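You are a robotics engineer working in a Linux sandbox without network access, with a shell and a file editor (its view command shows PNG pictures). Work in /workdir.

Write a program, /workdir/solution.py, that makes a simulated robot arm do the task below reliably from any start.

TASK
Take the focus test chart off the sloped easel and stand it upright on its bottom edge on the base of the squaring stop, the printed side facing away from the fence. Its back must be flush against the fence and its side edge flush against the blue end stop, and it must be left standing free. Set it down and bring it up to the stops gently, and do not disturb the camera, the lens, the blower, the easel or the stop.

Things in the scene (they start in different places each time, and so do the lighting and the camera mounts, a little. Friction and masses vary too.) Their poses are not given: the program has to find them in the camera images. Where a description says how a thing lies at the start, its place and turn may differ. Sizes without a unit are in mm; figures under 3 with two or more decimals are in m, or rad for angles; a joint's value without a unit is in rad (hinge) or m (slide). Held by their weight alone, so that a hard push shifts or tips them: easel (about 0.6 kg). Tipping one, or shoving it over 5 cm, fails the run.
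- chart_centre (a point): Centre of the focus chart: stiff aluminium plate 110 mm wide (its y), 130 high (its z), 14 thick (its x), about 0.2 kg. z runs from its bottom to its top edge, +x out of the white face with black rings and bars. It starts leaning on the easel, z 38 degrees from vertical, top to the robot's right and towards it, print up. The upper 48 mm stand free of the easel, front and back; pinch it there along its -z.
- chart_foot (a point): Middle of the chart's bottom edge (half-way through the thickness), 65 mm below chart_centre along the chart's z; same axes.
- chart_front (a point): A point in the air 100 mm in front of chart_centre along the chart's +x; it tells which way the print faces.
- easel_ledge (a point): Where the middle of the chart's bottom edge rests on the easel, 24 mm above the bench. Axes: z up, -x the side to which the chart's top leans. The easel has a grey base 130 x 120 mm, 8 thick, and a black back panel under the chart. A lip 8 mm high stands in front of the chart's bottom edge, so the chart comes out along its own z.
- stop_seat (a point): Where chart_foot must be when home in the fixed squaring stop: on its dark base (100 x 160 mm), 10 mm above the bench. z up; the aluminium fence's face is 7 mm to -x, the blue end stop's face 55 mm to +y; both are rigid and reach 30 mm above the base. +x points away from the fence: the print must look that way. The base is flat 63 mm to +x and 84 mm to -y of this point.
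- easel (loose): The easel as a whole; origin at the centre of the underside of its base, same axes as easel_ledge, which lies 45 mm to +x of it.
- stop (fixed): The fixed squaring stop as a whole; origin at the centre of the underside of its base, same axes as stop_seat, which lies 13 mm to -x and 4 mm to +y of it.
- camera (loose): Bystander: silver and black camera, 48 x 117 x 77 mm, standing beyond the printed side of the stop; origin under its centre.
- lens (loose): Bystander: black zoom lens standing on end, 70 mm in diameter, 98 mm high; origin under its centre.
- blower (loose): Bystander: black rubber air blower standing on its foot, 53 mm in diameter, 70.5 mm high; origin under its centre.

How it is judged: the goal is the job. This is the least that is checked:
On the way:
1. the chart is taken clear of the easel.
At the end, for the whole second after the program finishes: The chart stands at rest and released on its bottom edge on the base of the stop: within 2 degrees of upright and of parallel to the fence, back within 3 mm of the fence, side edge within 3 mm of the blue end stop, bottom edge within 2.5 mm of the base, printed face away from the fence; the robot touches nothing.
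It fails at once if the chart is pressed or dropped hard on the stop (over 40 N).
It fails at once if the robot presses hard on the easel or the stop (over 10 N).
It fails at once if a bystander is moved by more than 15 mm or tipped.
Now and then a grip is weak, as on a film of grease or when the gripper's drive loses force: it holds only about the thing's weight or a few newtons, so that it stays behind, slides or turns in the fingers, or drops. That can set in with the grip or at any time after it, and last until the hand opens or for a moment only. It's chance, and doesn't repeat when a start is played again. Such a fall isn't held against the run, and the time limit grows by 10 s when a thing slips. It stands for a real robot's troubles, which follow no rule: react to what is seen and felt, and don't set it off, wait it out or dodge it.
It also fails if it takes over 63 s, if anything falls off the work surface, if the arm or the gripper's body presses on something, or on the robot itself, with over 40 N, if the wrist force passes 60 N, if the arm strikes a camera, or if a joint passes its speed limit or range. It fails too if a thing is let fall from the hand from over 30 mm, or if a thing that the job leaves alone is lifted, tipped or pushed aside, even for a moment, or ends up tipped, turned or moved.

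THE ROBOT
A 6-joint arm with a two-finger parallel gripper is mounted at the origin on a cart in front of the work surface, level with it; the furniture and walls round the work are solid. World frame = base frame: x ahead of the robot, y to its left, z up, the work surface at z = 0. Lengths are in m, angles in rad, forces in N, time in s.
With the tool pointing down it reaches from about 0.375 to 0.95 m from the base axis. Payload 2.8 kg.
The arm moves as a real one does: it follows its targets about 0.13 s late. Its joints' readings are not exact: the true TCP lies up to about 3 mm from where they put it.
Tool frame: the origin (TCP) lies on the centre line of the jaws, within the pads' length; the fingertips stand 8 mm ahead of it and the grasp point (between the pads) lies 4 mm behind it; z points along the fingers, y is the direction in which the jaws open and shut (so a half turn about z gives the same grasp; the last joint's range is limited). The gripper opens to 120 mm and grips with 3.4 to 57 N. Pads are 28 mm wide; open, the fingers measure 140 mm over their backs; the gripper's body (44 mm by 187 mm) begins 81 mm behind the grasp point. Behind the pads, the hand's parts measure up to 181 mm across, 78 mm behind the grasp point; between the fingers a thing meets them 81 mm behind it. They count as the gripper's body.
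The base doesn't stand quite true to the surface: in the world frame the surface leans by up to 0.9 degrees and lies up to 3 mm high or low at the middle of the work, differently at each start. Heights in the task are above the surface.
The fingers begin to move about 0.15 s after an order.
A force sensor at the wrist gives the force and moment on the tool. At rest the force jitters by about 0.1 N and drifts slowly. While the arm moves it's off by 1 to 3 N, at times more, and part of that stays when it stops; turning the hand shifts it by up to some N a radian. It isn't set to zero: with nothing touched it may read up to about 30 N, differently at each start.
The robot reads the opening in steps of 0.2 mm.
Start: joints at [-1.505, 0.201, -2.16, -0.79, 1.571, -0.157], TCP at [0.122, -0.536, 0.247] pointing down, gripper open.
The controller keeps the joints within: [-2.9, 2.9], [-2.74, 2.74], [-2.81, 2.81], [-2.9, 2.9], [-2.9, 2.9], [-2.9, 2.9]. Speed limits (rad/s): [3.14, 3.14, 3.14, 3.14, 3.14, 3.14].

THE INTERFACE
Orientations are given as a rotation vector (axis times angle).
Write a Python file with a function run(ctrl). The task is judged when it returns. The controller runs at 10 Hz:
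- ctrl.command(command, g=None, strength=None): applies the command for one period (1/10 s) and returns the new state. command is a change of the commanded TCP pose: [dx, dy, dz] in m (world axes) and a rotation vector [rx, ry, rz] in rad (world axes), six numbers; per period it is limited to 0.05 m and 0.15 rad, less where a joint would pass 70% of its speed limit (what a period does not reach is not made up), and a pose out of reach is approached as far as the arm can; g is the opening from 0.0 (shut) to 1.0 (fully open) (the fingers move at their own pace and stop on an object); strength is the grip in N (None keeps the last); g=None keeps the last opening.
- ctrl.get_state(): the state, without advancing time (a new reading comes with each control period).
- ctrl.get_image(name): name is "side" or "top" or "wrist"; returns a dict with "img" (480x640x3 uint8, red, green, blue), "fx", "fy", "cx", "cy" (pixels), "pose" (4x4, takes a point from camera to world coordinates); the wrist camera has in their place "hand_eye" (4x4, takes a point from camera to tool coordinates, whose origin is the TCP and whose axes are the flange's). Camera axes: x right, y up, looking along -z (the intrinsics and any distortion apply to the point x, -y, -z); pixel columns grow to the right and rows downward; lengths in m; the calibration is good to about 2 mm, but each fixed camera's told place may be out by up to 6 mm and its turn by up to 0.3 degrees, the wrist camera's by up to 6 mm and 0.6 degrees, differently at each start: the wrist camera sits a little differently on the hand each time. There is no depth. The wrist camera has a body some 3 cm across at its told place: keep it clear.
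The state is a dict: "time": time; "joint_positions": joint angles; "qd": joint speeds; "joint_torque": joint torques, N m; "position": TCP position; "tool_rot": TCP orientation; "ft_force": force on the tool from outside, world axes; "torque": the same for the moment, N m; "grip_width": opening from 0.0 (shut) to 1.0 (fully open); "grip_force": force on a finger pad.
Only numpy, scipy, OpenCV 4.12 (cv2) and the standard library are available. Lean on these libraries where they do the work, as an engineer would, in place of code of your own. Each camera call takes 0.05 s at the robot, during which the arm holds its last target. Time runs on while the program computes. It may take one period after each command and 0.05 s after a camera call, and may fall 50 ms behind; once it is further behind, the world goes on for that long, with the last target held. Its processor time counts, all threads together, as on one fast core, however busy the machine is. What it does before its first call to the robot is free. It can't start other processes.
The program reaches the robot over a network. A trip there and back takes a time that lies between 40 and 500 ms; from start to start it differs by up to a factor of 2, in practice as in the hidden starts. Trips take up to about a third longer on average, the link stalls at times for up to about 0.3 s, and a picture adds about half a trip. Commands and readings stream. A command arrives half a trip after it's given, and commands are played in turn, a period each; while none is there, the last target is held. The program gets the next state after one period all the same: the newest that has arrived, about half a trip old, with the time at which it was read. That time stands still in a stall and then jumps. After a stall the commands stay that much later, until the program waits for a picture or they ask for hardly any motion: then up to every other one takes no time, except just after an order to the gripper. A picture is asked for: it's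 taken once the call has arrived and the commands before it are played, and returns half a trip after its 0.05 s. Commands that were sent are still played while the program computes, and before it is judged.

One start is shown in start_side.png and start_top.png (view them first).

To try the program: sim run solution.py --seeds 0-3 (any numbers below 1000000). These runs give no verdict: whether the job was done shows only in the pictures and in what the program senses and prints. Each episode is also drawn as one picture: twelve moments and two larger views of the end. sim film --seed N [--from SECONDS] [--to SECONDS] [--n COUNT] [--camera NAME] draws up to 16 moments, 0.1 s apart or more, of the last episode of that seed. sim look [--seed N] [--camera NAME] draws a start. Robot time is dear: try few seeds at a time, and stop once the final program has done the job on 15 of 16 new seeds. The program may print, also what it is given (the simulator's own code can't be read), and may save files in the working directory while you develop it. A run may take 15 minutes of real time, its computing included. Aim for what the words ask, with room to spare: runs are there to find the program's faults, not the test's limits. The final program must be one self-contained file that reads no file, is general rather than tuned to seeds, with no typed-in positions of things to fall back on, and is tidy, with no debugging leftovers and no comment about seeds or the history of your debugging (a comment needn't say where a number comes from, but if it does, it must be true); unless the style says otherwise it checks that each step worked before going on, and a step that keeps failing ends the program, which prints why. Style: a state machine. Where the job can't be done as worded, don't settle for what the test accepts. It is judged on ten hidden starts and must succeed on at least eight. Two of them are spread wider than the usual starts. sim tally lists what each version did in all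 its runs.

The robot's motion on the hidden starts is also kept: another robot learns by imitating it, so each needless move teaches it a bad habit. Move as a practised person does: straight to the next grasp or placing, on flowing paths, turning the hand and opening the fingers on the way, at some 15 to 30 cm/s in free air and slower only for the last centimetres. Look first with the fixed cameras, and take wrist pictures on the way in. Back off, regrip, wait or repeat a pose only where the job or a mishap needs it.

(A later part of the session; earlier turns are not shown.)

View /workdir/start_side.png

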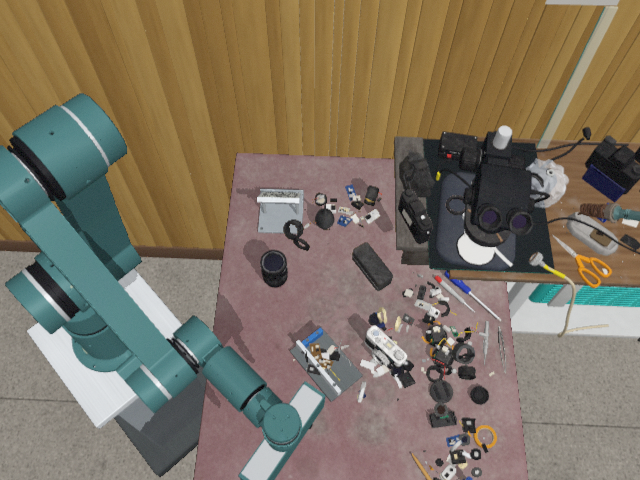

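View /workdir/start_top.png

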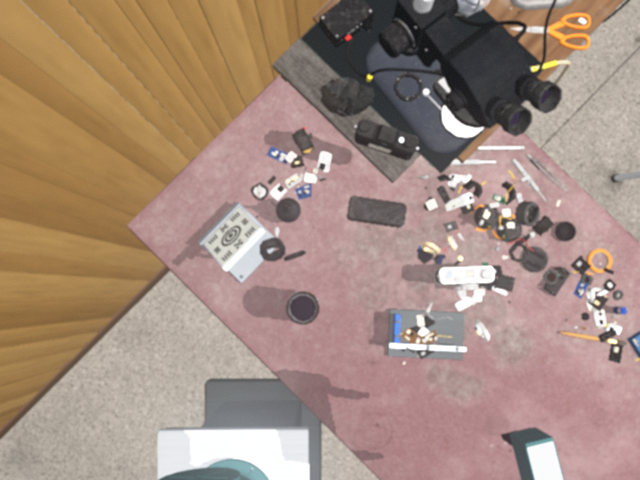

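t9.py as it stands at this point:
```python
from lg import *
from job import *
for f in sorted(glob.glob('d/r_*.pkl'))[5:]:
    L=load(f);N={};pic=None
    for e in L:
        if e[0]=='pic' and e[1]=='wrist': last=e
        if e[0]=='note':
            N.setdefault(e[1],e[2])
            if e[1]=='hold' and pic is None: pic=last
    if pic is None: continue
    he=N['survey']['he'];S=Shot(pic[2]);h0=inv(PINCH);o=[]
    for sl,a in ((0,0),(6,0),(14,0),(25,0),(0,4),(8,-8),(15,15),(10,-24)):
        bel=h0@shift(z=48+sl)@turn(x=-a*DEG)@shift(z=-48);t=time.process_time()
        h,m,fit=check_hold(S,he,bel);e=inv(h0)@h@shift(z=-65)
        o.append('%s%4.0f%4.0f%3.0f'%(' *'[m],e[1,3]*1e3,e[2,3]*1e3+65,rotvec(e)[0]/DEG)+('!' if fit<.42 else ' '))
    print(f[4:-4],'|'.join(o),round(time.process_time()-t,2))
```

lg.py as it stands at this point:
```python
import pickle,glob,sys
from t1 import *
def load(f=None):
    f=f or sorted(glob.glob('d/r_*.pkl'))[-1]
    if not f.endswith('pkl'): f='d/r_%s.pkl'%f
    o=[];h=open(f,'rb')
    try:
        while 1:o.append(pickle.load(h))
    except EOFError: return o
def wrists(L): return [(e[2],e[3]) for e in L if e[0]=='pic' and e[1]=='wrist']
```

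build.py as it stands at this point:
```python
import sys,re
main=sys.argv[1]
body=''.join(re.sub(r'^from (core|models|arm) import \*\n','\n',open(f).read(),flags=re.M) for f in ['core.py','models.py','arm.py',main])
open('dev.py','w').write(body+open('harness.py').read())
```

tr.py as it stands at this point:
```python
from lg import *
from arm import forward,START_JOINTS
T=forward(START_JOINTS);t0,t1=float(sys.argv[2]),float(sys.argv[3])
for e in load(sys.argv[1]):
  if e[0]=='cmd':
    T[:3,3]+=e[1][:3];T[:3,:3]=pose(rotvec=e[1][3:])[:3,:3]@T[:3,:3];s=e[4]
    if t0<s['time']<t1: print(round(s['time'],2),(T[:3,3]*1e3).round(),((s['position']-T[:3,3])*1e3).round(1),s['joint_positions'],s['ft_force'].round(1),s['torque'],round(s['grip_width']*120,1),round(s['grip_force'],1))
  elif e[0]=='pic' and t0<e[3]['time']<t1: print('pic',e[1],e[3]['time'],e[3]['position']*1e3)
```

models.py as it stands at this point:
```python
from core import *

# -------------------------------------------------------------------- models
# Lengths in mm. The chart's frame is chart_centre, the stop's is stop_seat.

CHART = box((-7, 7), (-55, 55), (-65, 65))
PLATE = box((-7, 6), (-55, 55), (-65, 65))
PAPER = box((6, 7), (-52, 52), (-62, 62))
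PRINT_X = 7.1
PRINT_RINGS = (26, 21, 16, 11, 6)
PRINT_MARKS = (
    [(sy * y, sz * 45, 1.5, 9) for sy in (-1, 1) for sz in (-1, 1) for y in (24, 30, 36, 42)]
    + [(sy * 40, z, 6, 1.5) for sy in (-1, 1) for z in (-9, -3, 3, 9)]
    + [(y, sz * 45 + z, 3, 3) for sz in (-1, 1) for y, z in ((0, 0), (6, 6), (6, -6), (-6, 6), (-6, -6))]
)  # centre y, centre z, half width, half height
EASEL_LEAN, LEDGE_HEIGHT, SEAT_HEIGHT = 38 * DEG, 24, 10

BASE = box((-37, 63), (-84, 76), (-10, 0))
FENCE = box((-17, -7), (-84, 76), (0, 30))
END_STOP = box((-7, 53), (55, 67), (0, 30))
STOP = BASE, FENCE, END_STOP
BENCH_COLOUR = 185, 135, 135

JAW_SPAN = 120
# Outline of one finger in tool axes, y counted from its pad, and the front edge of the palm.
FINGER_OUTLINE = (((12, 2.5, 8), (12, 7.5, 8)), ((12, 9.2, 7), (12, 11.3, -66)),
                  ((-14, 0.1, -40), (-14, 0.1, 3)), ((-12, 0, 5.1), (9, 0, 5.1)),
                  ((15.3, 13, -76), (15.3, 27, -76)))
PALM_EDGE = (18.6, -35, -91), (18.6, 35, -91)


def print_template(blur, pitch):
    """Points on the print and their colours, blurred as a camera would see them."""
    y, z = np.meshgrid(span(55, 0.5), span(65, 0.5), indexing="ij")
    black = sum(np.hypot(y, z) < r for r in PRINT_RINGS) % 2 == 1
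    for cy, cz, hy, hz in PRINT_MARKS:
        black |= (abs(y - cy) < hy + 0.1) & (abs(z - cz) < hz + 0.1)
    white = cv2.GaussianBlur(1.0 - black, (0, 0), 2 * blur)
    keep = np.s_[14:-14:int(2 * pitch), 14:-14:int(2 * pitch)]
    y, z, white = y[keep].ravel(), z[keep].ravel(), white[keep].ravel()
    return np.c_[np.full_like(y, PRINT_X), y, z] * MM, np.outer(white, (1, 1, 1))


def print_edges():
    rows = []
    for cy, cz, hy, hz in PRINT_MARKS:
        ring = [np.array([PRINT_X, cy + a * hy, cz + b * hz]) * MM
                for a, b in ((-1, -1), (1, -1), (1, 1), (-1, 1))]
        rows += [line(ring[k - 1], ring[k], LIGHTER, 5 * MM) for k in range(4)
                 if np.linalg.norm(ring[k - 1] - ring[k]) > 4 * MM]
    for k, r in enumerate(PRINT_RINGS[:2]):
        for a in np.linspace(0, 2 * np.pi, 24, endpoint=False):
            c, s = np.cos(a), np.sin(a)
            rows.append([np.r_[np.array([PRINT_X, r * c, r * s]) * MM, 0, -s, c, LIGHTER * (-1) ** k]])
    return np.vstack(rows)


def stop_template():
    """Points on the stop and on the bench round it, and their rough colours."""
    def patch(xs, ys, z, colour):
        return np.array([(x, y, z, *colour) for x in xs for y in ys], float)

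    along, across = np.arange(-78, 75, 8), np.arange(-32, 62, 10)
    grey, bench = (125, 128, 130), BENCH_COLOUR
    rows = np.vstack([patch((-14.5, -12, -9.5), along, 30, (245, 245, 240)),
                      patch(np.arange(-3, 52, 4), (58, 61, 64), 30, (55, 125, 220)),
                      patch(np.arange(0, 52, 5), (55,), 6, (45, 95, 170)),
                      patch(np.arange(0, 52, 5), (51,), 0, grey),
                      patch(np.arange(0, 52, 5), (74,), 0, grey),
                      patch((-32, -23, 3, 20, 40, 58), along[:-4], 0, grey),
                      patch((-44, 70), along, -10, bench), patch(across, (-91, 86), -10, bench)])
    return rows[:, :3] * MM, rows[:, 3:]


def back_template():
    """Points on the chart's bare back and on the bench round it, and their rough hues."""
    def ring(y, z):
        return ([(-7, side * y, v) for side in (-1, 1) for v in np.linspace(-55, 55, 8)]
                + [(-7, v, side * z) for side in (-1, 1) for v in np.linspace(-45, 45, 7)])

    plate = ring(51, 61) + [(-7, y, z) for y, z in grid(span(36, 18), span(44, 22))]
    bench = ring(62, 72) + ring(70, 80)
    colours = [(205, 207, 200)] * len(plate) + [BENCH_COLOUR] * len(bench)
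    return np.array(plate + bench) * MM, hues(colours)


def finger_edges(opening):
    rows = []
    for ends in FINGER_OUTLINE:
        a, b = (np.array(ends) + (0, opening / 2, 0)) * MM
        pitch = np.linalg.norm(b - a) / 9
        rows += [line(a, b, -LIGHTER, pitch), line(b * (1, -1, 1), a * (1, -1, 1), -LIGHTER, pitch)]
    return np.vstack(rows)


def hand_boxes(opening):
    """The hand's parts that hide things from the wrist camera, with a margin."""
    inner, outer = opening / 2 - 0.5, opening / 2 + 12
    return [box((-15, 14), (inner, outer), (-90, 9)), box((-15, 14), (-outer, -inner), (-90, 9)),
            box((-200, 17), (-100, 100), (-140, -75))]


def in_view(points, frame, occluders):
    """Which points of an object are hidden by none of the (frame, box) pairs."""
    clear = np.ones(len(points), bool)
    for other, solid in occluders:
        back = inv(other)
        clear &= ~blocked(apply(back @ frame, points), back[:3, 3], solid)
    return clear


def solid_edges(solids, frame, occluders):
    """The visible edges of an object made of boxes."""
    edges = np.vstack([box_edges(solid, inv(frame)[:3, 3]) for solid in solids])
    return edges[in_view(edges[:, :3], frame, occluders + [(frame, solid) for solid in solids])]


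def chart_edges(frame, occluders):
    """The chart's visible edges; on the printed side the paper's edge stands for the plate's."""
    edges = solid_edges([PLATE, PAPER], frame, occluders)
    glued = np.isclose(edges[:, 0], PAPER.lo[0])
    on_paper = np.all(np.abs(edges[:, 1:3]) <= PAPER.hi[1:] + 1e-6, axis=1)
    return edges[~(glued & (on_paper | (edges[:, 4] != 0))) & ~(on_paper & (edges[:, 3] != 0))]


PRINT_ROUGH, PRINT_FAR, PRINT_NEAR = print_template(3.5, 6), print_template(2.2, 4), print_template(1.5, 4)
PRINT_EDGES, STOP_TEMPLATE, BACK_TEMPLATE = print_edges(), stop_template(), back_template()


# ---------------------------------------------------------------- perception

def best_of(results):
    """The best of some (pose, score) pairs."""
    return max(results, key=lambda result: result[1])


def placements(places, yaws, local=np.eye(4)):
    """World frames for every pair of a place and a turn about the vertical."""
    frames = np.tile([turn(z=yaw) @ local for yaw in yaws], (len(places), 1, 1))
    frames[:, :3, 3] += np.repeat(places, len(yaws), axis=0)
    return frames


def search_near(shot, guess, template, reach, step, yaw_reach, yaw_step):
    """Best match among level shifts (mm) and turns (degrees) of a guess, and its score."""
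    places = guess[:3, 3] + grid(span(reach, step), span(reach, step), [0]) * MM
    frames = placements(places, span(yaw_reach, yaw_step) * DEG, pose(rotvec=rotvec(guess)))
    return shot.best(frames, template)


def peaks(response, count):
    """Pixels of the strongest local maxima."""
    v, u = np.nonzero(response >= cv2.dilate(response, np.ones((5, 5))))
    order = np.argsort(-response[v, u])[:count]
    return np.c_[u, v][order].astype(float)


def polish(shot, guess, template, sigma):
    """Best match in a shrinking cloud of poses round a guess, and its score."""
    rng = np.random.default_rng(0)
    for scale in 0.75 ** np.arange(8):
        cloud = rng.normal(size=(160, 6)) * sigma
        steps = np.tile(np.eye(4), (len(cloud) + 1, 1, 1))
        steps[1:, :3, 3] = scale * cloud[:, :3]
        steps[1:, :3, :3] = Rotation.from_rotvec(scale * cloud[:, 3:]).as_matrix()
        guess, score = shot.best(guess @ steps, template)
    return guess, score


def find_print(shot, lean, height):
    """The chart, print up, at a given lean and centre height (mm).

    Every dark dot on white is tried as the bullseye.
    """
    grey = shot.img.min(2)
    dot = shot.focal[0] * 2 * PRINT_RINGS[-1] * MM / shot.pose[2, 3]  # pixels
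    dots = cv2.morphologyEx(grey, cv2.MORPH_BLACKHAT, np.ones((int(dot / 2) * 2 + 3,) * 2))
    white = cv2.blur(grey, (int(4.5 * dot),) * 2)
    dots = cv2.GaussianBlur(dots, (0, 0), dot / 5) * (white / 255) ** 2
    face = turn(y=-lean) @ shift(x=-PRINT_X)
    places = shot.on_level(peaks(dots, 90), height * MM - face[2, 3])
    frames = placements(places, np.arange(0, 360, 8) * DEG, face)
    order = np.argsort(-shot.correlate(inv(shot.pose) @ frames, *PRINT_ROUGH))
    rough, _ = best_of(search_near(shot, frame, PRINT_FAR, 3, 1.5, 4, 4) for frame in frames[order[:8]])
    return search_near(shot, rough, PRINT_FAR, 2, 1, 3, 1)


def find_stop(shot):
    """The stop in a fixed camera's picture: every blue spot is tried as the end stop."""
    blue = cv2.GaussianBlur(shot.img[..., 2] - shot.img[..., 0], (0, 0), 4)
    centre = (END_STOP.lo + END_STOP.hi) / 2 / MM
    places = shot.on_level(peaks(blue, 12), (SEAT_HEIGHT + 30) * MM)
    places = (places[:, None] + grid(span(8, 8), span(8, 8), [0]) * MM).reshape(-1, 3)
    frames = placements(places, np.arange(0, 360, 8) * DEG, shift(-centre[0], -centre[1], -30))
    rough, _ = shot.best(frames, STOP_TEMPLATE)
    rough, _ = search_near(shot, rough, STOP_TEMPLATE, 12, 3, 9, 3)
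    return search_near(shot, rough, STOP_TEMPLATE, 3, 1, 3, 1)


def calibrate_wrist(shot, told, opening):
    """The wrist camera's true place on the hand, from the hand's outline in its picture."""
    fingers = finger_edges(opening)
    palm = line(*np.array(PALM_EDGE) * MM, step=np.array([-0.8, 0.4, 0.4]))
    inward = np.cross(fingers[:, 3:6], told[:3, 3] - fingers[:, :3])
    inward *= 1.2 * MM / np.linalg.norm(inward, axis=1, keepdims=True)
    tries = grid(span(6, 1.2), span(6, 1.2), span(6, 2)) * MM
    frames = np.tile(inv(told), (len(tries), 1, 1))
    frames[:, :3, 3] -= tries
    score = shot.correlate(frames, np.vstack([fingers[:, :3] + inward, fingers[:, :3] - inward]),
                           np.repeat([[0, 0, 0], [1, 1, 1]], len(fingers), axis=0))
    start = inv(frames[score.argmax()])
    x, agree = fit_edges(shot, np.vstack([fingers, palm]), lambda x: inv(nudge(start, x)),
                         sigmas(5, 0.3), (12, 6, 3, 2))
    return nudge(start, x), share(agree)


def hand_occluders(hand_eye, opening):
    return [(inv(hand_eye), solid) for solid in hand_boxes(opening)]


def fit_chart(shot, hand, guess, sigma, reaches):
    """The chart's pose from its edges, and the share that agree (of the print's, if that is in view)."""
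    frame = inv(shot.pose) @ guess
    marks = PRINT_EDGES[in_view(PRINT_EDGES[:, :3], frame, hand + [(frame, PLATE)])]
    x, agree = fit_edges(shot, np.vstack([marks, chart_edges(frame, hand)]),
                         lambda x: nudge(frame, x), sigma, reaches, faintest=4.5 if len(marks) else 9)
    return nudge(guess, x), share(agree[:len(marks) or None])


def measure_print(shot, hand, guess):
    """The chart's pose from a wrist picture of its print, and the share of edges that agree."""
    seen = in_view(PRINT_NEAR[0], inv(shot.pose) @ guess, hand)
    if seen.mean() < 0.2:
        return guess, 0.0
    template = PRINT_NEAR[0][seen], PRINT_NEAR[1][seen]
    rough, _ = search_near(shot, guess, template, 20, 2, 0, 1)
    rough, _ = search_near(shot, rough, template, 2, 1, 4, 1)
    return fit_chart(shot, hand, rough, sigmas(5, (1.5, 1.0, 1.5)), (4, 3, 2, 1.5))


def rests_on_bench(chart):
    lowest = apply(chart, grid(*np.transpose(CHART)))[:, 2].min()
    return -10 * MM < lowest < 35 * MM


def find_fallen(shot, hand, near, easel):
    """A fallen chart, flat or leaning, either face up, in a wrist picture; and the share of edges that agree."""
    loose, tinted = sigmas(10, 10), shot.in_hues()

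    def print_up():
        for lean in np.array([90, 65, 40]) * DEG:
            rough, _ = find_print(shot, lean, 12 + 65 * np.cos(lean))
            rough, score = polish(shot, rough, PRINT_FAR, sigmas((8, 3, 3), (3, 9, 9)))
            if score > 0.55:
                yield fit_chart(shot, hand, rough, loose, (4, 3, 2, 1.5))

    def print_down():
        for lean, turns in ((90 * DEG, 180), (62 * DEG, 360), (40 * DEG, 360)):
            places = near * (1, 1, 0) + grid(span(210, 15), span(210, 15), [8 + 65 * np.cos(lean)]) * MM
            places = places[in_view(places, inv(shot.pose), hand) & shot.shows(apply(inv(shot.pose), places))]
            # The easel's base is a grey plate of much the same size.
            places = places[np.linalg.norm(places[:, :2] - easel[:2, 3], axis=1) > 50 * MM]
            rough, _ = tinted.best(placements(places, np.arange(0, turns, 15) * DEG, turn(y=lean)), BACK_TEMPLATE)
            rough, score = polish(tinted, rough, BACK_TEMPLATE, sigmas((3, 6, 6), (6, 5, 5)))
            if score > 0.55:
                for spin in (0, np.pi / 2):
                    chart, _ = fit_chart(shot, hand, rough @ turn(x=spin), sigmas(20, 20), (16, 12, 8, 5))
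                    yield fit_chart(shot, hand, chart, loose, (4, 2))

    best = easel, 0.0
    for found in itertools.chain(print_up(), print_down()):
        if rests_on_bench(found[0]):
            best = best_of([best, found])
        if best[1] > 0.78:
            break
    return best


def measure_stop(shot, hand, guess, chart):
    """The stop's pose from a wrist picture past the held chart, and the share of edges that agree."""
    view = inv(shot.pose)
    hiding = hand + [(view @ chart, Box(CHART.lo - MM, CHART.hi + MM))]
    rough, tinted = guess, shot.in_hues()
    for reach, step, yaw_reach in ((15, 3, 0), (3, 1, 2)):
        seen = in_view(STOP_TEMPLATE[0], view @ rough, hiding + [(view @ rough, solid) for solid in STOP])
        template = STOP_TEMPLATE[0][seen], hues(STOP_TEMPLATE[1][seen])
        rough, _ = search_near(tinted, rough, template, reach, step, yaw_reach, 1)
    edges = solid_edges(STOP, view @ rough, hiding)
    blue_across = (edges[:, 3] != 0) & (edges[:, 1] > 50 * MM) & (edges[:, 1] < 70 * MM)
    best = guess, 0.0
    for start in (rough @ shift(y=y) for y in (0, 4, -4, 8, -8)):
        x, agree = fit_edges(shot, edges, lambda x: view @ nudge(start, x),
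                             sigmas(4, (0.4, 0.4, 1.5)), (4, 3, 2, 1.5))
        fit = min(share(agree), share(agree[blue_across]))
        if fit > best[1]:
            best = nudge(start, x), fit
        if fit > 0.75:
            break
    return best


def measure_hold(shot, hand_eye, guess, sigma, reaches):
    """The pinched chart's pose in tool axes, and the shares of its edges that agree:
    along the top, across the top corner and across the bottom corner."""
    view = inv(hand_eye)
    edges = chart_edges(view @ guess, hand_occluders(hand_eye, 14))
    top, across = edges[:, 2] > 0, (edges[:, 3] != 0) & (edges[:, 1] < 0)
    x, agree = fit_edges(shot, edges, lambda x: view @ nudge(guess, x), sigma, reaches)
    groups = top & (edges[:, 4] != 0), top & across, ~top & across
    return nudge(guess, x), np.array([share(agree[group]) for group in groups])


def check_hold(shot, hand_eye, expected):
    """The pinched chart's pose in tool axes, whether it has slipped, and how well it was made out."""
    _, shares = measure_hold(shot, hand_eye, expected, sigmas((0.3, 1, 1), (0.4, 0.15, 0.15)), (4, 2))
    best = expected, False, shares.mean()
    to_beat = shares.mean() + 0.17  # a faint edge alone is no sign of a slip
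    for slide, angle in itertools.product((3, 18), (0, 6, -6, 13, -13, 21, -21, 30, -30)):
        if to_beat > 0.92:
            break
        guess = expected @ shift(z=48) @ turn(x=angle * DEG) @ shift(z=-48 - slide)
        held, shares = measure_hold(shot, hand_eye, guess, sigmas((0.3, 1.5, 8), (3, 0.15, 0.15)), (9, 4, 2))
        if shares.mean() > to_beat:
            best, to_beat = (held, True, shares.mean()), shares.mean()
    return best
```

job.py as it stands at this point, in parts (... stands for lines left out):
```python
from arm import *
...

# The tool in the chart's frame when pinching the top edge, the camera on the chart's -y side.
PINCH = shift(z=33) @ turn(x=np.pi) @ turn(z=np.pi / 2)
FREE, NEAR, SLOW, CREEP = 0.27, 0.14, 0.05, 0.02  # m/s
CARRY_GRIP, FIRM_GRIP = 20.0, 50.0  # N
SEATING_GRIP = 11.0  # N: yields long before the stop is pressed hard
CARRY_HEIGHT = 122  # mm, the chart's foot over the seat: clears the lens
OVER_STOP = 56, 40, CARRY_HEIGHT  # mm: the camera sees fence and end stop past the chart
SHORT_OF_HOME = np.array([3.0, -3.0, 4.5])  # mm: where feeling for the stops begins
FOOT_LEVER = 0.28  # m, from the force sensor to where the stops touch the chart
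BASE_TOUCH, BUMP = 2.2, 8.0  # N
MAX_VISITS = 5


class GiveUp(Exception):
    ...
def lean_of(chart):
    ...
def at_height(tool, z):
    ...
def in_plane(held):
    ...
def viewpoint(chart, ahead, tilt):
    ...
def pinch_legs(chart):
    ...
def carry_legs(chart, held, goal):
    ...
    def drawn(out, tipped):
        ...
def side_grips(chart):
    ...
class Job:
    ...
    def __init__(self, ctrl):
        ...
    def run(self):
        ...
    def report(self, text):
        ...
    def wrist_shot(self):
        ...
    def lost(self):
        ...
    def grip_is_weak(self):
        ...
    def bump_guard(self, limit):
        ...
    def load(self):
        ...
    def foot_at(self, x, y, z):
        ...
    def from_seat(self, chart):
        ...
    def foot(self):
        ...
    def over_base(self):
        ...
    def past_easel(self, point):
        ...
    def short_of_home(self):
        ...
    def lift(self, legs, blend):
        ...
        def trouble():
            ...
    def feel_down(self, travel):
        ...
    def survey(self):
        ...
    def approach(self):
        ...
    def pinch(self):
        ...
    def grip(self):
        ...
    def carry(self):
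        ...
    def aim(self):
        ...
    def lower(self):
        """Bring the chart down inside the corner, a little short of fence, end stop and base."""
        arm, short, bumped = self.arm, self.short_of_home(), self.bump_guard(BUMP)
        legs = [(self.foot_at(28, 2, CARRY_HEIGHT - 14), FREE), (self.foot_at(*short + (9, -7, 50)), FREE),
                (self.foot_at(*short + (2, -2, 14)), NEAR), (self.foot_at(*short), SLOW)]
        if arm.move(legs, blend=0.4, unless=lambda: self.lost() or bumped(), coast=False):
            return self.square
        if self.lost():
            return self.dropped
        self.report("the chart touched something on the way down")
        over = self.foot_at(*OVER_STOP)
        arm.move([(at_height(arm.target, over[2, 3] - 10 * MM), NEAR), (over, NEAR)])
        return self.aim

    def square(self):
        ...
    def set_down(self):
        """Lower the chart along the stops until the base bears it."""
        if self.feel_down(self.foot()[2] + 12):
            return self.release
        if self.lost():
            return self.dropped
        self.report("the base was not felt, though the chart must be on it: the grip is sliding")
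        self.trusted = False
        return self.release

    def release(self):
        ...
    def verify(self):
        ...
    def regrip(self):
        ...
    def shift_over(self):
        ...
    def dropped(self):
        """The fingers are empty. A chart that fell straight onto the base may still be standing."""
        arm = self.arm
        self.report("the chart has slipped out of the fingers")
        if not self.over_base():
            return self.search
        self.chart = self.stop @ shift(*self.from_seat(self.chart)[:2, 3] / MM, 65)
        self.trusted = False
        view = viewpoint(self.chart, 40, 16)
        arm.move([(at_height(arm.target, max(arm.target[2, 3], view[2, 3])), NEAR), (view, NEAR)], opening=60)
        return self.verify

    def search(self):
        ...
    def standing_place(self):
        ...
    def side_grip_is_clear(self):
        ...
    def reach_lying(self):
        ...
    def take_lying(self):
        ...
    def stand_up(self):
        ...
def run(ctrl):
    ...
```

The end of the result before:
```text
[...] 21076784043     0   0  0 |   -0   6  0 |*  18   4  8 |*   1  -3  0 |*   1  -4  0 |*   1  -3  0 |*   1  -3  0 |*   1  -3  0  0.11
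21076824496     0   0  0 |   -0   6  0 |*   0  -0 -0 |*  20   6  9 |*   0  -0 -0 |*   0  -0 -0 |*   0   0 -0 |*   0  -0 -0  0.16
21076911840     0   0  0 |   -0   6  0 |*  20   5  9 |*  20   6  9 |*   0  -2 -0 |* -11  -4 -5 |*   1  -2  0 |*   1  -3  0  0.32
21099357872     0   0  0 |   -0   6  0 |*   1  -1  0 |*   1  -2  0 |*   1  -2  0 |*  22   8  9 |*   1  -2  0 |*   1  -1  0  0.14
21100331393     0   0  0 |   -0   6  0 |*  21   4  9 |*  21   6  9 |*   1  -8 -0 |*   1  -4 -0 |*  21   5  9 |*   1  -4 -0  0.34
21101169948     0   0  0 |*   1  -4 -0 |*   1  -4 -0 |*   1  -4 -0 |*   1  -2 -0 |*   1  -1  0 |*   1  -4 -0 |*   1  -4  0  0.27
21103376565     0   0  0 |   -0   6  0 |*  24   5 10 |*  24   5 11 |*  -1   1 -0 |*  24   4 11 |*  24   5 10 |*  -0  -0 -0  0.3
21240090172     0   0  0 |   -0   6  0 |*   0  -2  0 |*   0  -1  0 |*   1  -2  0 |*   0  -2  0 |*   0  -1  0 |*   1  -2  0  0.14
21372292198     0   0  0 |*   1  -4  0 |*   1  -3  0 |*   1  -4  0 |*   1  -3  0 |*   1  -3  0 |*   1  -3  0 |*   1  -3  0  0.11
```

```bash
cd /workdir; python3 - <<'E'
s=open('models.py').read()
def sub(a,b):
    global s
    assert a in s,a
    s=s.replace(a,b)
sub("groups = top & (edges[:, 4] != 0), top & across, ~top & across\n","groups = top & (edges[:, 4] != 0), top & across, ~top & across, ~top & (edges[:, 5] != 0)\n")
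sub('''    along the top, across the top corner and across the bottom corner."""''','''    along the top, across the top corner, across the bottom corner and down the side."""''')
i=s.index("    best = expected, False")
s=s[:i]+'''    best = expected, False, shares.mean()
    to_beat = shares.mean() + 0.14  # a faint edge alone is no sign of a slip
    for angle, slide in itertools.product((0, 6, -6, 13, -13, 21, -21, 30, -30), (3, 13, 25)):
        if to_beat > 0.9:
            break
        guess = expected @ shift(z=48) @ turn(x=angle * DEG) @ shift(z=-48 - slide)
        held, shares = measure_hold(shot, hand_eye, guess, sigmas((0.3, 1.5, 8), (3, 0.15, 0.15)), (8, 4, 2))
        merit = shares.mean() - 0.2 * np.linalg.norm(rotvec(inv(expected) @ held))
        if merit > to_beat:
            best, to_beat = (held, True, shares.mean()), merit
    return best
'''
open('models.py','w').write(s)
E
OMP_NUM_THREADS=1 python3 t9.py
```

```text
20832168597     0   0  0 |*   1  -2  0 |*  20   6  9 |*  20   7  9 |*   1  -3  0 |*   1  -2  0 |*   1  -2  0 |*   1  -1  0  0.4
20832194979     0   0  0 |   -0   6  0 |*  -0   7  0 |*  -0   7  0 |*  -0   7  0 |*  -0   7  0 |*  -0   7  0 |*  -0   7  0  0.57
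20832224756     0   0  0 |   -0   6  0 |*   0  -1  0 |*   0  -1  0 |*   1  -3 -0 |*   1  -2  0 |*  -0   5  0 |*   1  -1  0  0.47
21076781014     0   0  0 |* -53  -5-22 |* -52   1-22 |*  16   4  7 |   -8   0 -4 |*  16   3  7 |* -52   1-22 |* -12  -3 -5  0.41
21076784043     0   0  0 |   -0   6  0 |*  18   4  8 |*  17   4  8 |*   1  -4  0 |   16   9  8 |*  18   3  8 |*   1  -3  0  0.46
21076824496     0   0  0 |   -0   6  0 |*   0  -0 -0 |*   0  -0 -0 |*   0  -0 -0 |*   0  -0 -0 |* -54  -4-22 |*   0  -0 -0  0.41
21076911840     0   0  0 |   -0   6  0 |*  20   5  9 |*  20   6  9 |*   1  -6  0 |*   1  -6  0 |*  20   5  9 |*   1  -3  0  0.47
21099357872     0   0  0 |   -0   6  0 |*   1  -2  0 |*   1  -1  0 |*   1  -2  0 |*  22   8  9 |*   1  -2  0 |*   1  -1  0  0.3
21100331393     0   0  0 |   -0   6  0 |*   1  -3 -0 |*   1  -3 -0 |*   1  -6 -0 |*   1  -4 -0 |*  21   5  9 |*   1  -4 -0  0.45
21101169948     0   0  0 |*   1  -5 -0 |*   1  -4 -0 |*   1  -4 -0 |*   1  -5 -0 |*   1  -4  0 |*   1  -4 -0 |*   1  -5 -0  0.41
21103376565     0   0  0 |   -0   6  0 |*  25   4 11 |*  24   5 10 |* -58  -8-24 |*  24   4 10 |*  -1   2 -0 |*  28   4 12  0.41
21240090172     0   0  0 |   -0   6  0 |*   0  -2  0 |*   0  -2  0 |*   0  -2  0 |*   1  -2  0 |*  17   4  8 |*   1  -2  0  0.45
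21372292198     0   0  0 |*   1  -4  0 |*   1  -3  0 |*   1  -3  0 |*   1  -3  0 |*   1  -3  0 |*   1  -4  0 |*   1  -4  0  0.46
```

```bash
cd /workdir; python3 - <<'E'
s=open('models.py').read()
def sub(a,b):
    global s
    assert a in s,a
    s=s.replace(a,b)
sub('''    return nudge(guess, x), np.array([share(agree[group]) for group in groups])''','''    held, shares = nudge(guess, x), np.array([share(agree[group]) for group in groups])
    if (inv(held) @ hand_eye)[1, 3] > CHART.lo[1] - 4 * MM:
        shares[2:] = 0.55  # the side is seen edge-on or not at all, and tells nothing either way
    return held, shares''')
sub("shares.mean() - 0.2 * np","shares.mean() - 0.35 * np")
open('models.py','w').write(s)
E
OMP_NUM_THREADS=1 python3 t9.py
```

```text
20832168597     0   0  0 |*   1  -2  0 |*   1  -2  0 |*   1  -1  0 |*   1  -3  0 |*   1  -2  0 |*   1  -2  0 |*   1  -1  0  0.52
20832194979     0   0  0 |   -0   6  0 |*  -0   7  0 |*  -0   7  0 |*  -0   7  0 |*  -0   7  0 |*  -0   7  0 |*  -0   7  0  0.42
20832224756     0   0  0 |   -0   6  0 |*   0  -1  0 |*   0  -1  0 |*   1  -3 -0 |*   1  -2  0 |*   0   3  0 |*   1  -1  0  0.39
21076781014     0   0  0 |*  19   7  8 |   -0  14  0 |*  16   4  7 |   -8   0 -4 |*  16   3  7 |* -52   1-22 |*  33  10 15  0.42
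21076784043     0   0  0 |   -0   6  0 |*   1  -3  0 |*   1  -4  0 |*   1  -4  0 |   16   9  8 |*   1  -3  0 |*   1  -3  0  0.48
21076824496     0   0  0 |   -0   6  0 |*   0  -0 -0 |*   0  -0 -0 |*   0  -0 -0 |*   0  -0 -0 |* -54  -4-22 |*   0  -0 -0  0.43
21076911840     0   0  0 |   -0   6  0 |*   1  -5  0 |*   1  -3  0 |*   1  -6  0 |*   1  -6  0 |*   1  -4  0 |*  22   6 10  0.43
21099357872     0   0  0 |   -0   6  0 |*   1  -2  0 |*   1  -1  0 |*   1  -2  0 |*   1  -2  0 |*   1  -1  0 |*   1  -1  0  0.47
21100331393     0   0  0 |   -0   6  0 |*   1  -3 -0 |*   1  -3 -0 |*   1  -6 -0 |*   1  -4 -0 |*   1  -5 -0 |*   1  -4 -0  0.47
21101169948     0   0  0 |*   1  -5 -0 |*   1  -4 -0 |*   1  -4 -0 |*   1  -5 -0 |*   1  -4  0 |*   1  -4 -0 |*  50  24 24  0.43
21103376565     0   0  0 |   -0   6  0 |*  25   4 11 |*  24   5 10 |*  27   5 12 |*  24   4 10 |*  32   6 14 |*  55  20 26  0.47
21240090172     0   0  0 |   -0   6  0 |*   0  -2  0 |*   0  -2  0 |*   0  -2  0 |*   1  -2  0 |*   0  -1  0 |*   1  -2  0  0.45
21372292198     0   0  0 |*   1  -4  0 |*   1  -3  0 |*   1  -3  0 |*   1  -3  0 |*   1  -3  0 |*   1  -4  0 |*  50  24 24  0.4
```

```bash
cd /workdir; cat > t10.py <<'E'
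from lg import *
from job import *
I=[]
for f in sys.argv[1:]:
    L=load(f);N={e[1]:e[2] for e in L if e[0]=='note'};d,s=wrists(L)[2];he=N['survey']['he'];S=Shot(d)
    h,sh=measure_hold(S,he,inv(PINCH),sigmas((0.3, 1, 1), (0.4, 0.15, 0.15)), (4, 2));print(sh,show(PINCH@h))
    S.img=d['img'].astype('f');F=inv(he)@h
    I+=[draw(S,[],4)[550:1750,1100:1600],draw(S,[(F,chart_edges(F,hand_occluders(he,14)))],4)[550:1750,1100:1600]]
cv2.imwrite('z.png',np.hstack(I))
E
python3 t10.py 21076781014 21103376565
```

View /workdir/z.png

```text
[1.   1.   0.7  0.49] [ 0.31  0.87 -0.67  0.08 -0.35  0.02]
[0.84 1.   0.7  0.6 ] [-0.03 -0.21 -0.83 -0.04  0.04 -0.25]
```

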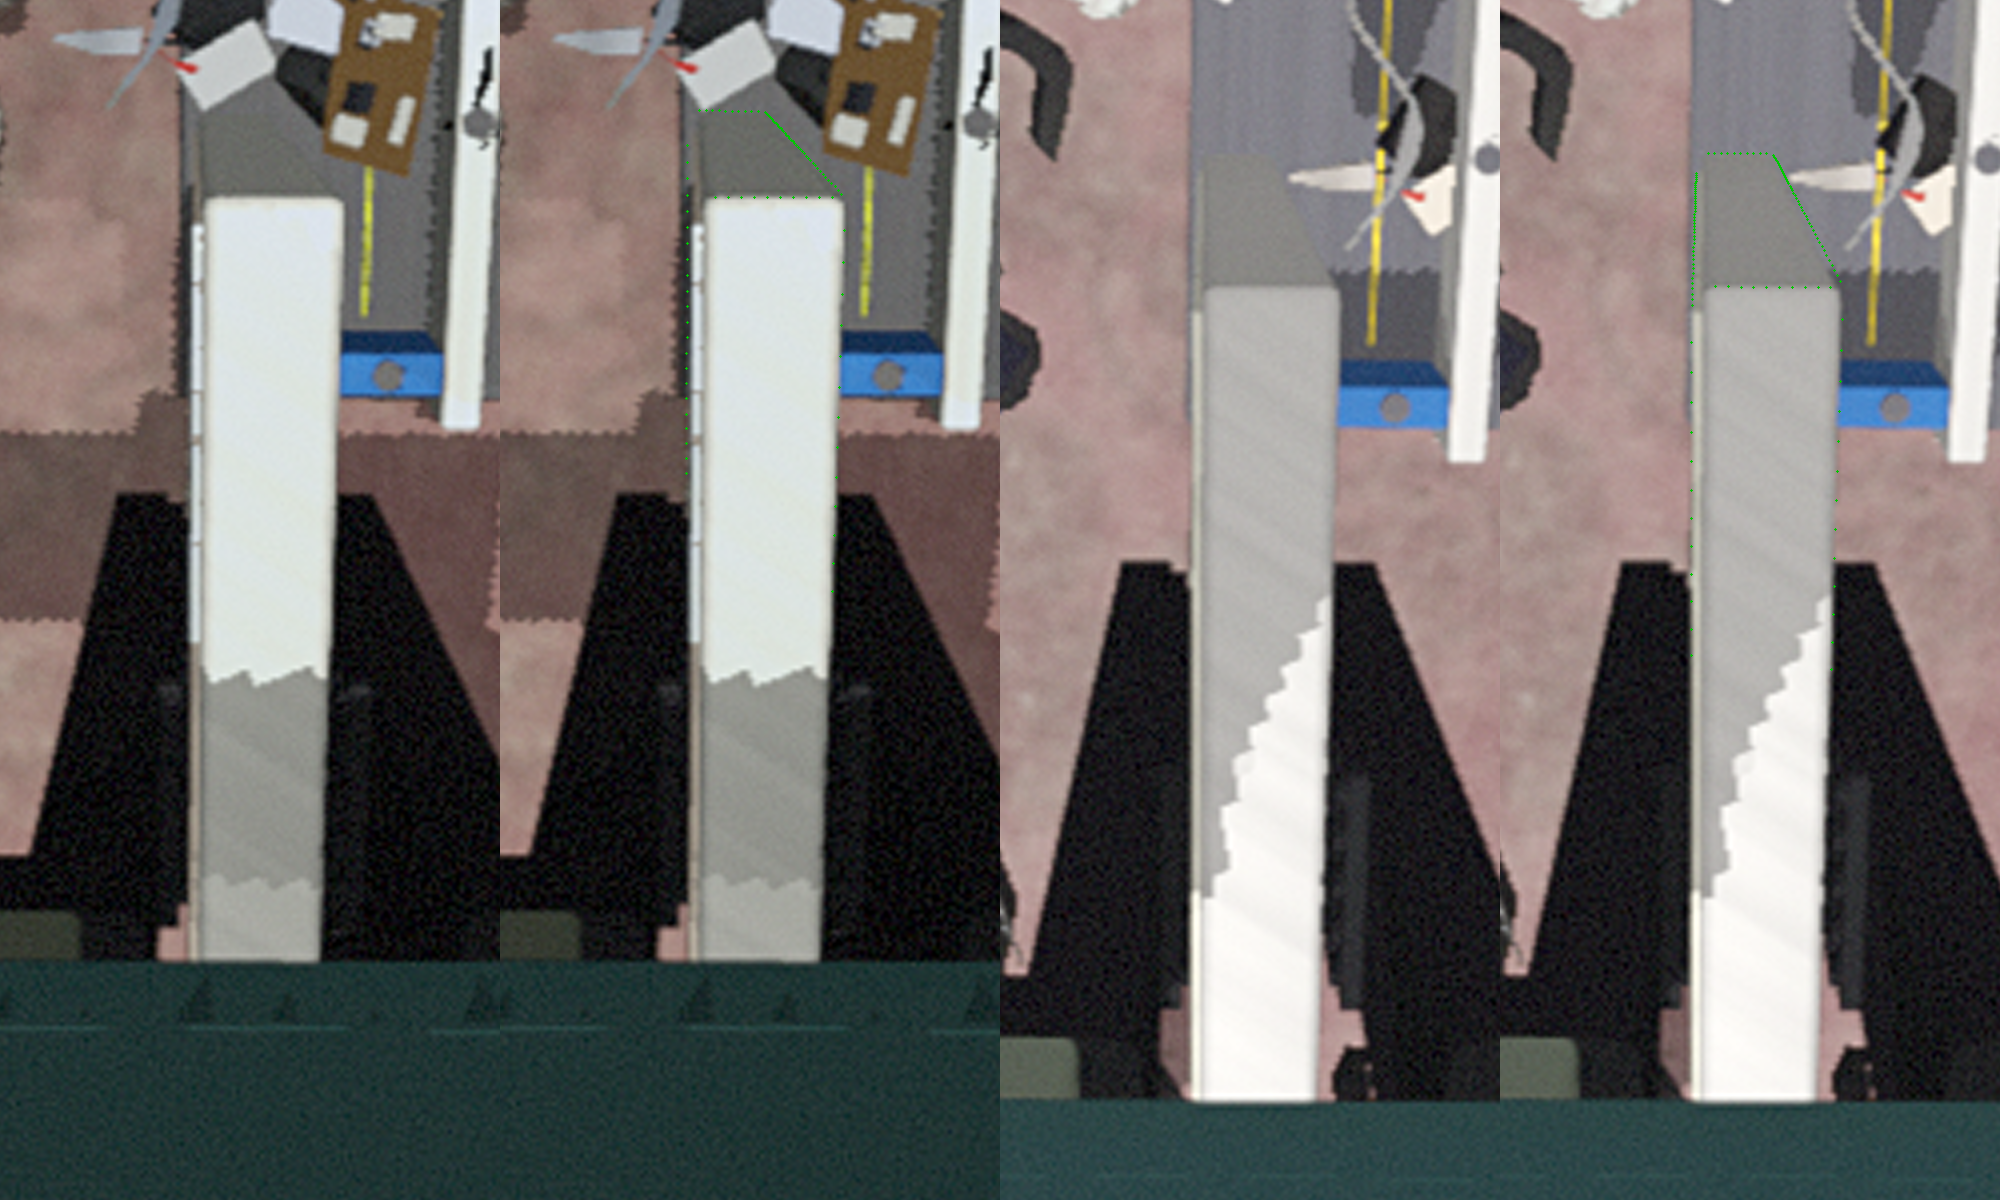

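```bash
cd /workdir; python3 - <<'E'
s=open('models.py').read()
def sub(a,b):
    global s
    assert a in s,a
    s=s.replace(a,b)
sub("chart_edges(view @ guess, hand_occluders(hand_eye, 14))","chart_edges(view @ guess, [(view, PALM)])")
sub('''    return [box((-15, 14), (inner, outer), (-90, 9)), box((-15, 14), (-outer, -inner), (-90, 9)),
            box((-200, 17), (-100, 100), (-140, -75))]''','''    return [box((-15, 14), (inner, outer), (-90, 9)), box((-15, 14), (-outer, -inner), (-90, 9)),
            box((-200, 17), (-100, 100), (-140, -75))]''')
sub("PALM_EDGE = (18.6, -35, -91), (18.6, 35, -91)","PALM_EDGE = (18.6, -35, -91), (18.6, 35, -91)\nPALM = box((-200, 20), (-100, 100), (-140, -90))  # with a margin")
open('models.py','w').write(s)
s=open('job.py').read()
sub("OVER_STOP = 56, 40, CARRY_HEIGHT","OVER_STOP = 78, 45, CARRY_HEIGHT")
sub("(self.foot_at(28, 2, CARRY_HEIGHT - 14), FREE)","(self.foot_at(34, 2, CARRY_HEIGHT - 16), FREE)")
i=s.index('        """The fingers are empty. A chart');j=s.index("        self.trusted = False\n        view")
s=s[:i]+'''        """The fingers are empty. A chart that fell straight down at the stop may still be standing."""
        arm, foot = self.arm, self.from_seat(self.chart)
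        self.report("the chart has slipped out of the fingers")
        x, y, _ = foot[:3, 3] / MM
        if np.hypot(x, y) > 110 or np.linalg.norm(rotvec(foot)) > 12 * DEG:
            return self.search
        self.chart = self.stop @ shift(x, y, 65 if x < BASE.hi[0] / MM else 65 - SEAT_HEIGHT)
'''+s[j:]
open('job.py','w').write(s)
E
OMP_NUM_THREADS=1 python3 t9.py; python3 build.py job.py;  for p in "7 19" "8 29" "9 22"; do set -- $p; (cat dev.py; echo "KK=$2"; cat inj_drop.py) > devi$1.py; sim run devi$1.py --seeds $1 > o$1.txt & done; wait; cat o7.txt o8.txt o9.txt | grep -v 'survey\|pinch'
```

```text
20832168597     0   0  0 |   -0   6  0 |*   1  -1  0 |*   1  -0  0 |*   1  -1  0 |*  10   2  4 |* -51   6-21 |*   1  -1  0  0.49
20832194979     0   0  0 |   -0   6  0 |*  -0   6  0 |*  -0   6  0 |*  -0   5  0 |*  -0   6  0 |*  -0   5  0 |*   0   5  0  0.47
20832224756     0   0  0 |   -0   6  0 |*   1  -2  0 |*   1  -2  0 |*   1   0  0 |*   3  -1  1 |*   1  -2  0 |*  52  21 25  0.5
21076781014     0   0  0 |   -0   6  0 |* -10  -1 -5 |*  17   3  7 |   -8   0 -4 |*  11   1  4 |* -52   6-21 |*  53  21 25  0.49
21076784043     0   0  0 |   -0   6  0 |*   1  -2  0 |*   1  -2  0 |*   1  -2  0 |   16   9  8 |*   1  -2  0 |*   1  -2  0  0.45
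21076824496     0   0  0 |   -0   6  0 |*   0  -1 -0 |*   0  -1 -0 |*   0  -1 -0 |*   0  -1 -0 |* -54  -2-22 |*   0  -1 -0  0.45
21076911840     0   0  0 |   -0   6  0 |*   1  -2  0 |*   1  -2  0 |*   0  -1 -0 |*   1  -2  0 |*   1  -2  0 |*   1  -2  0  0.53
21099357872     0   0  0 |   -0   6  0 |*   1  -1  0 |*   1  -1  0 |*   1  -1  0 |*   1  -1  0 |*   1  -1  0 |*   1  -1  0  0.45
21100331393     0   0  0 |   -0   6  0 |*   1  -2  0 |*   1  -2  0 |*   0  -0  0 |*  20  -7  8 |*   1  -1  0 |*  25  -6 10  0.48
21101169948     0   0  0 |*   1  -1  0 |*   1  -1  0 |*   1  -1  0 |*   1  -1  0 |*   1  -2  0 |*   1  -1  0 |*  52  21 24  0.48
21103376565     0   0  0 |   -0   6  0 |*  23   0 10 |*  25   2 10 |*  -0  -3 -0 |*  23   1 10 |* -58  15-22 |*  56  20 27  0.45
21240090172     0   0  0 |   -0   6  0 |*   0  -1  0 |*   0  -1  0 |*   1  -2  0 |*   0  -2  0 |*   0  -1  0 |*   0  -1  0  0.43
21372292198     0   0  0 |   -0   6  0 |*   1  -1  0 |*   1  -1  0 |*   1  -1  0 |*   1  -1  0 |*   1  -1  0 |*  31   8 14  0.43
seed 7: ran (11.44 s, 0.74 s of it while the program computed)
  peaks (forces smoothed over 0.04 s; joint_speed as a share of its limit): {'wrist_N': 2.01, 'joint_speed': 0.43}
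  printed:
    LOG /workdir/d/r_21719969962.pkl
      3.9 approach chart=[627.81  39.02  78.54  42.2  -38.83   0.61] fit=0.94
    INJECT 7.6667 [ 0.55505608 -0.07537023  0.22771041]
      8.2 s  the chart has slipped out of the fingers
     10.0 search chart=[622.67 -83.82  13.39  69.47  82.86 -98.04] fit=0.96 last=[ 541.69 -108.39  195.49    5.99   -7.28    2.87]
    Stopped: the chart lies where the arm can't take it and stand it up.
seed 7 drawn, picture: /workdir/pics/film_37_7.png
1 run
seed 8: ran (53.77 s, 2.62 s of it while the program computed)
  peaks (forces smoothed over 0.04 s; joint_speed as a share of its limit): {'wrist_N': 33.22, 'joint_speed': 0.34}
  printed:
    LOG /workdir/d/r_21720082362.pkl
      3.9 approach chart=[611.    25.25  71.94  66.65 -37.86   0.72] fit=0.91
    INJECT 8.7417 [ 0.44092332 -0.36397414  0.23101073]
      9.4 s  the chart has slipped out of the fingers
     10.8 verify off=[60.31 66.63 -5.98  3.57  1.66  0.55] fit=0.09 trusted=0
     10.8 s  the chart is not standing at the stop
     12.9 search chart=[ 519.61 -416.13    4.45 -167.05   88.55 -164.71] fit=0.96 last=[ 430.01 -390.86   65.    -26.      0.      0.  ]
     15.9 lying chart=[ 519.11 -417.36    4.35   20.85   89.87   23.21] fit=0.92 grip=[ -8.16   0.    38.   180.    68.   180.  ]
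     17.0 s  the fingers could not take the lying chart
     21.5 search chart=[ 518.7  -414.5     5.11  -79.6    85.93  -76.86] fit=0.89 last=[ 519.11 -417.36    4.35   20.85   89.87   23.21]
     24.5 lying chart=[ 518.97 -417.44    4.27  -70.29   89.54  -68.03] fit=0.92 grip=[ -8.83   0.    38.   180.    64.   180.  ]
     25.6 s  the fingers could not take the lying chart
     30.1 search chart=[ 518.17 -416.3     4.96  -25.98   89.61  -23.66] fit=0.96 last=[ 518.97 -417.44    4.27  -70.29   89.54  -68.03]
     33.1 lying chart=[ 518.77 -417.3     4.14  -42.39   89.6   -40.07] fit=0.92 grip=[ -8.83   0.    38.   180.    64.   180.  ]
     34.2 s  the fingers could not take the lying chart
     38.6 search chart=[ 517.75 -415.02    5.74  106.26   89.67  108.56] fit=0.95 last=[ 518.77 -417.3     4.14  -42.39   89.6   -40.07]
     41.7 lying chart=[ 518.87 -417.31    4.25  -76.18   89.5   -73.86] fit=0.91 grip=[ -8.83   0.    38.   180.    64.   180.  ]
     42.8 s  the fingers could not take the lying chart
     47.2 search chart=[ 518.26 -414.37    4.93  -99.1    86.63  -96.84] fit=0.9 last=[ 518.87 -417.31    4.25  -76.18   89.5   -73.86]
     50.3 lying chart=[ 518.77 -417.38    4.14  -52.69   89.49  -50.44] fit=0.92 grip=[ -8.83   0.    38.   180.    64.   180.  ]
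     51.4 s  the fingers could not take the lying chart
    Stopped: the step 'search' keeps failing.
seed 8 drawn, picture: /workdir/pics/film_38_8.png
1 run
seed 9: ran (20.41 s, 3.41 s of it while the program computed)
  peaks (forces smoothed over 0.04 s; joint_speed as a share of its limit): {'wrist_N': 3.52, 'joint_speed': 0.39}
  printed:
    LOG /workdir/d/r_21719960794.pkl
      3.9 approach chart=[632.22  -1.09  69.81  75.33 -37.58   1.01] fit=0.93
    INJECT 8.1333 [ 0.54887592 -0.14987588  0.22597216]
      8.6 s  the chart has slipped out of the fingers
     11.0 search chart=[639.25  -7.22   0.    76.     0.     0.  ] fit=0. last=[ 536.19 -171.22  193.76   16.5    -6.23    4.63]
     10.3 s  the chart can't be found
     12.9 search chart=[639.25  -7.22   0.    76.     0.     0.  ] fit=0. last=[ 536.19 -171.22  193.76   16.5    -6.23    4.63]
     12.2 s  the chart can't be found
     14.9 search chart=[639.25  -7.22   0.    76.     0.     0.  ] fit=0. last=[ 536.19 -171.22  193.76   16.5    -6.23    4.63]
     14.2 s  the chart can't be found
     16.8 search chart=[639.25  -7.22   0.    76.     0.     0.  ] fit=0. last=[ 536.19 -171.22  193.76   16.5    -6.23    4.63]
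     16.2 s  the chart can't be found
     18.9 search chart=[639.25  -7.22   0.    76.     0.     0.  ] fit=0. last=[ 536.19 -171.22  193.76   16.5    -6.23    4.63]
     18.3 s  the chart can't be found
    Stopped: the step 'search' keeps failing.
seed 9 drawn, picture: /workdir/pics/film_39_9.png
1 run
```

```bash
cd /workdir; python3 - <<'E'
from lg import *
I=[]
for f,ks in (('21719969962',(2,)),('21720082362',(4,5)),('21719960794',(2,3,4))):
    W=wrists(load(f));I+=[W[k][0]['img'][...,::-1] for k in ks]
cv2.imwrite('z.png',np.vstack([np.hstack(I[:3]),np.hstack(I[3:])]))
E
python3 tr.py 21720082362 15.5 18 | cut -d']' -f1,2,4-
```

View /workdir/z.png

```text
15.57 [ 592. -418.   90.] [-0.6  0.4  8.2] [0.  1.4 3.8] [-0.05 -0.4   0.02] 120.1 0.0
15.67 [ 592. -418.   90.] [-0.7  0.3  2.3] [0.2 1.  3.9] [-0.03 -0.4   0.01] 120.1 0.0
15.77 [ 592. -418.   90.] [-0.2 -0.   0.8] [0.3 0.5 3.7] [-0.04 -0.39  0.01] 120.1 0.0
pic wrist 15.9167 [ 591.65 -418.77   90.54]
16.02 [ 591. -419.   89.] [ 0.1 -0.2  0.8] [0.4 1.  4.2] [-0.05 -0.38  0.01] 120.1 0.0
16.12 [ 590. -419.   87.] [1.4 0.2 3.1] [-0.2  0.9  4.1] [-0.05 -0.4   0.01] 120.1 0.0
16.22 [ 586. -419.   80.] [5.1 0.6 9. ] [0.1 0.6 4.6] [-0.05 -0.37  0.02] 120.1 0.0
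16.32 [ 582. -420.   72.] [ 8.7  1.7 14. ] [0.2 0.4 4.7] [-0.06 -0.38  0.01] 120.1 0.0
16.42 [ 578. -420.   66.] [ 9.2  3.9 13.4] [0.2 1.7 3.8] [ 0.01 -0.4   0.01] 120.1 0.0
16.52 [ 576. -420.   61.] [ 5.9  2.8 10.4] [-0.5  0.9  4. ] [-0.07 -0.36  0.02] 120.1 0.0
16.62 [ 574. -420.   56.] [4.2 1.6 8.9] [-0.2  1.4  4.3] [-0.06 -0.36  0.02] 120.1 0.0
16.72 [ 573. -420.   51.] [4.6 0.7 9.5] [-1.5  3.8 14.6] [ 1.31  0.67 -0.06] 120.1 5.5
16.82 [ 577. -419.   61.] [ 0.5 -0.3 -0.7] [-7.5  9.9 33.6] [ 3.8   3.04 -0.05] 120.1 14.4
16.92 [ 578. -419.   60.] [ 0.1 -0.  -0.2] [-8.4 10.2 35.5] [ 4.01  3.34 -0.02] 120.1 15.4
17.02 [ 578. -419.   60.] [ 0.2 -0.  -0.3] [-7.6  8.9 34.2] [ 3.69  3.08 -0.03] 120.1 14.7
17.12 [ 578. -419.   60.] [ 0.3 -0.  -0.4] [-6.9  8.3 32.6] [3.35 2.86 0.01] 120.1 14.0
17.22 [ 578. -419.   62.] [-0.3 -0.  -1.9] [-6.4  7.7 32.2] [3.25 2.78 0.03] 120.1 13.8
17.32 [ 580. -419.   66.] [-2.1  0.1 -6.6] [-6.4  7.7 31.9] [3.24 2.77 0.03] 120.1 13.8
17.42 [ 583. -419.   74.] [ -5.4   0.3 -14.2] [-3.   4.9 22.2] [ 1.99  1.41 -0.04] 120.1 8.7
17.52 [ 587. -420.   83.] [ -9.8   0.5 -22.3] [0.4 0.4 4.3] [-0.03 -0.44 -0.01] 120.1 0.2
17.62 [ 590. -420.   91.] [-12.9   0.5 -24.7] [-1.2  1.4  2.7] [-0.03 -0.34  0.01] 120.1 0.0
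17.72 [ 592. -420.   96.] [ -7.7  -1.5 -15.6] [0.2 1.2 5. ] [-0.07 -0.36  0.03] 120.1 0.0
17.82 [ 592. -420.   97.] [-3.5 -1.4 -7.2] [0.3 1.3 4.2] [-0.05 -0.35  0.02] 120.1 0.0
17.92 [ 592. -420.   97.] [-1.6 -0.5 -2.8] [0.1 0.5 4.1] [-0.04 -0.37  0.  ] 120.1 0.0
```

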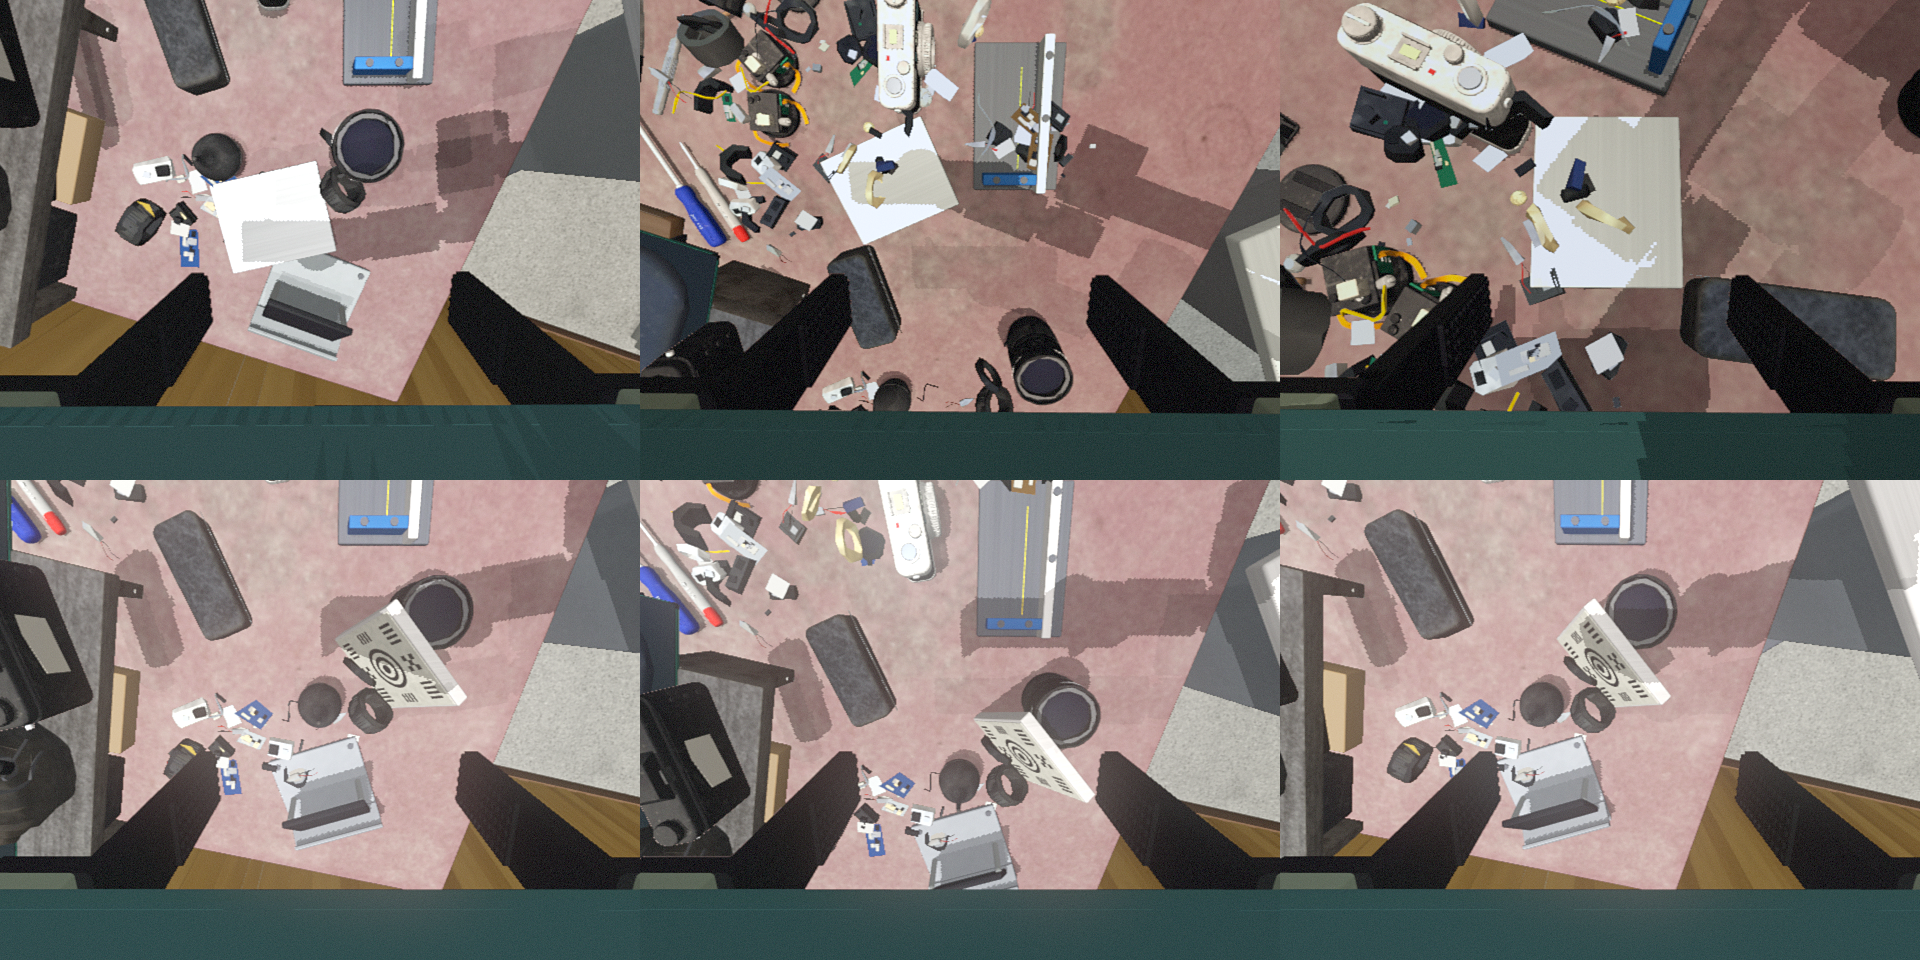

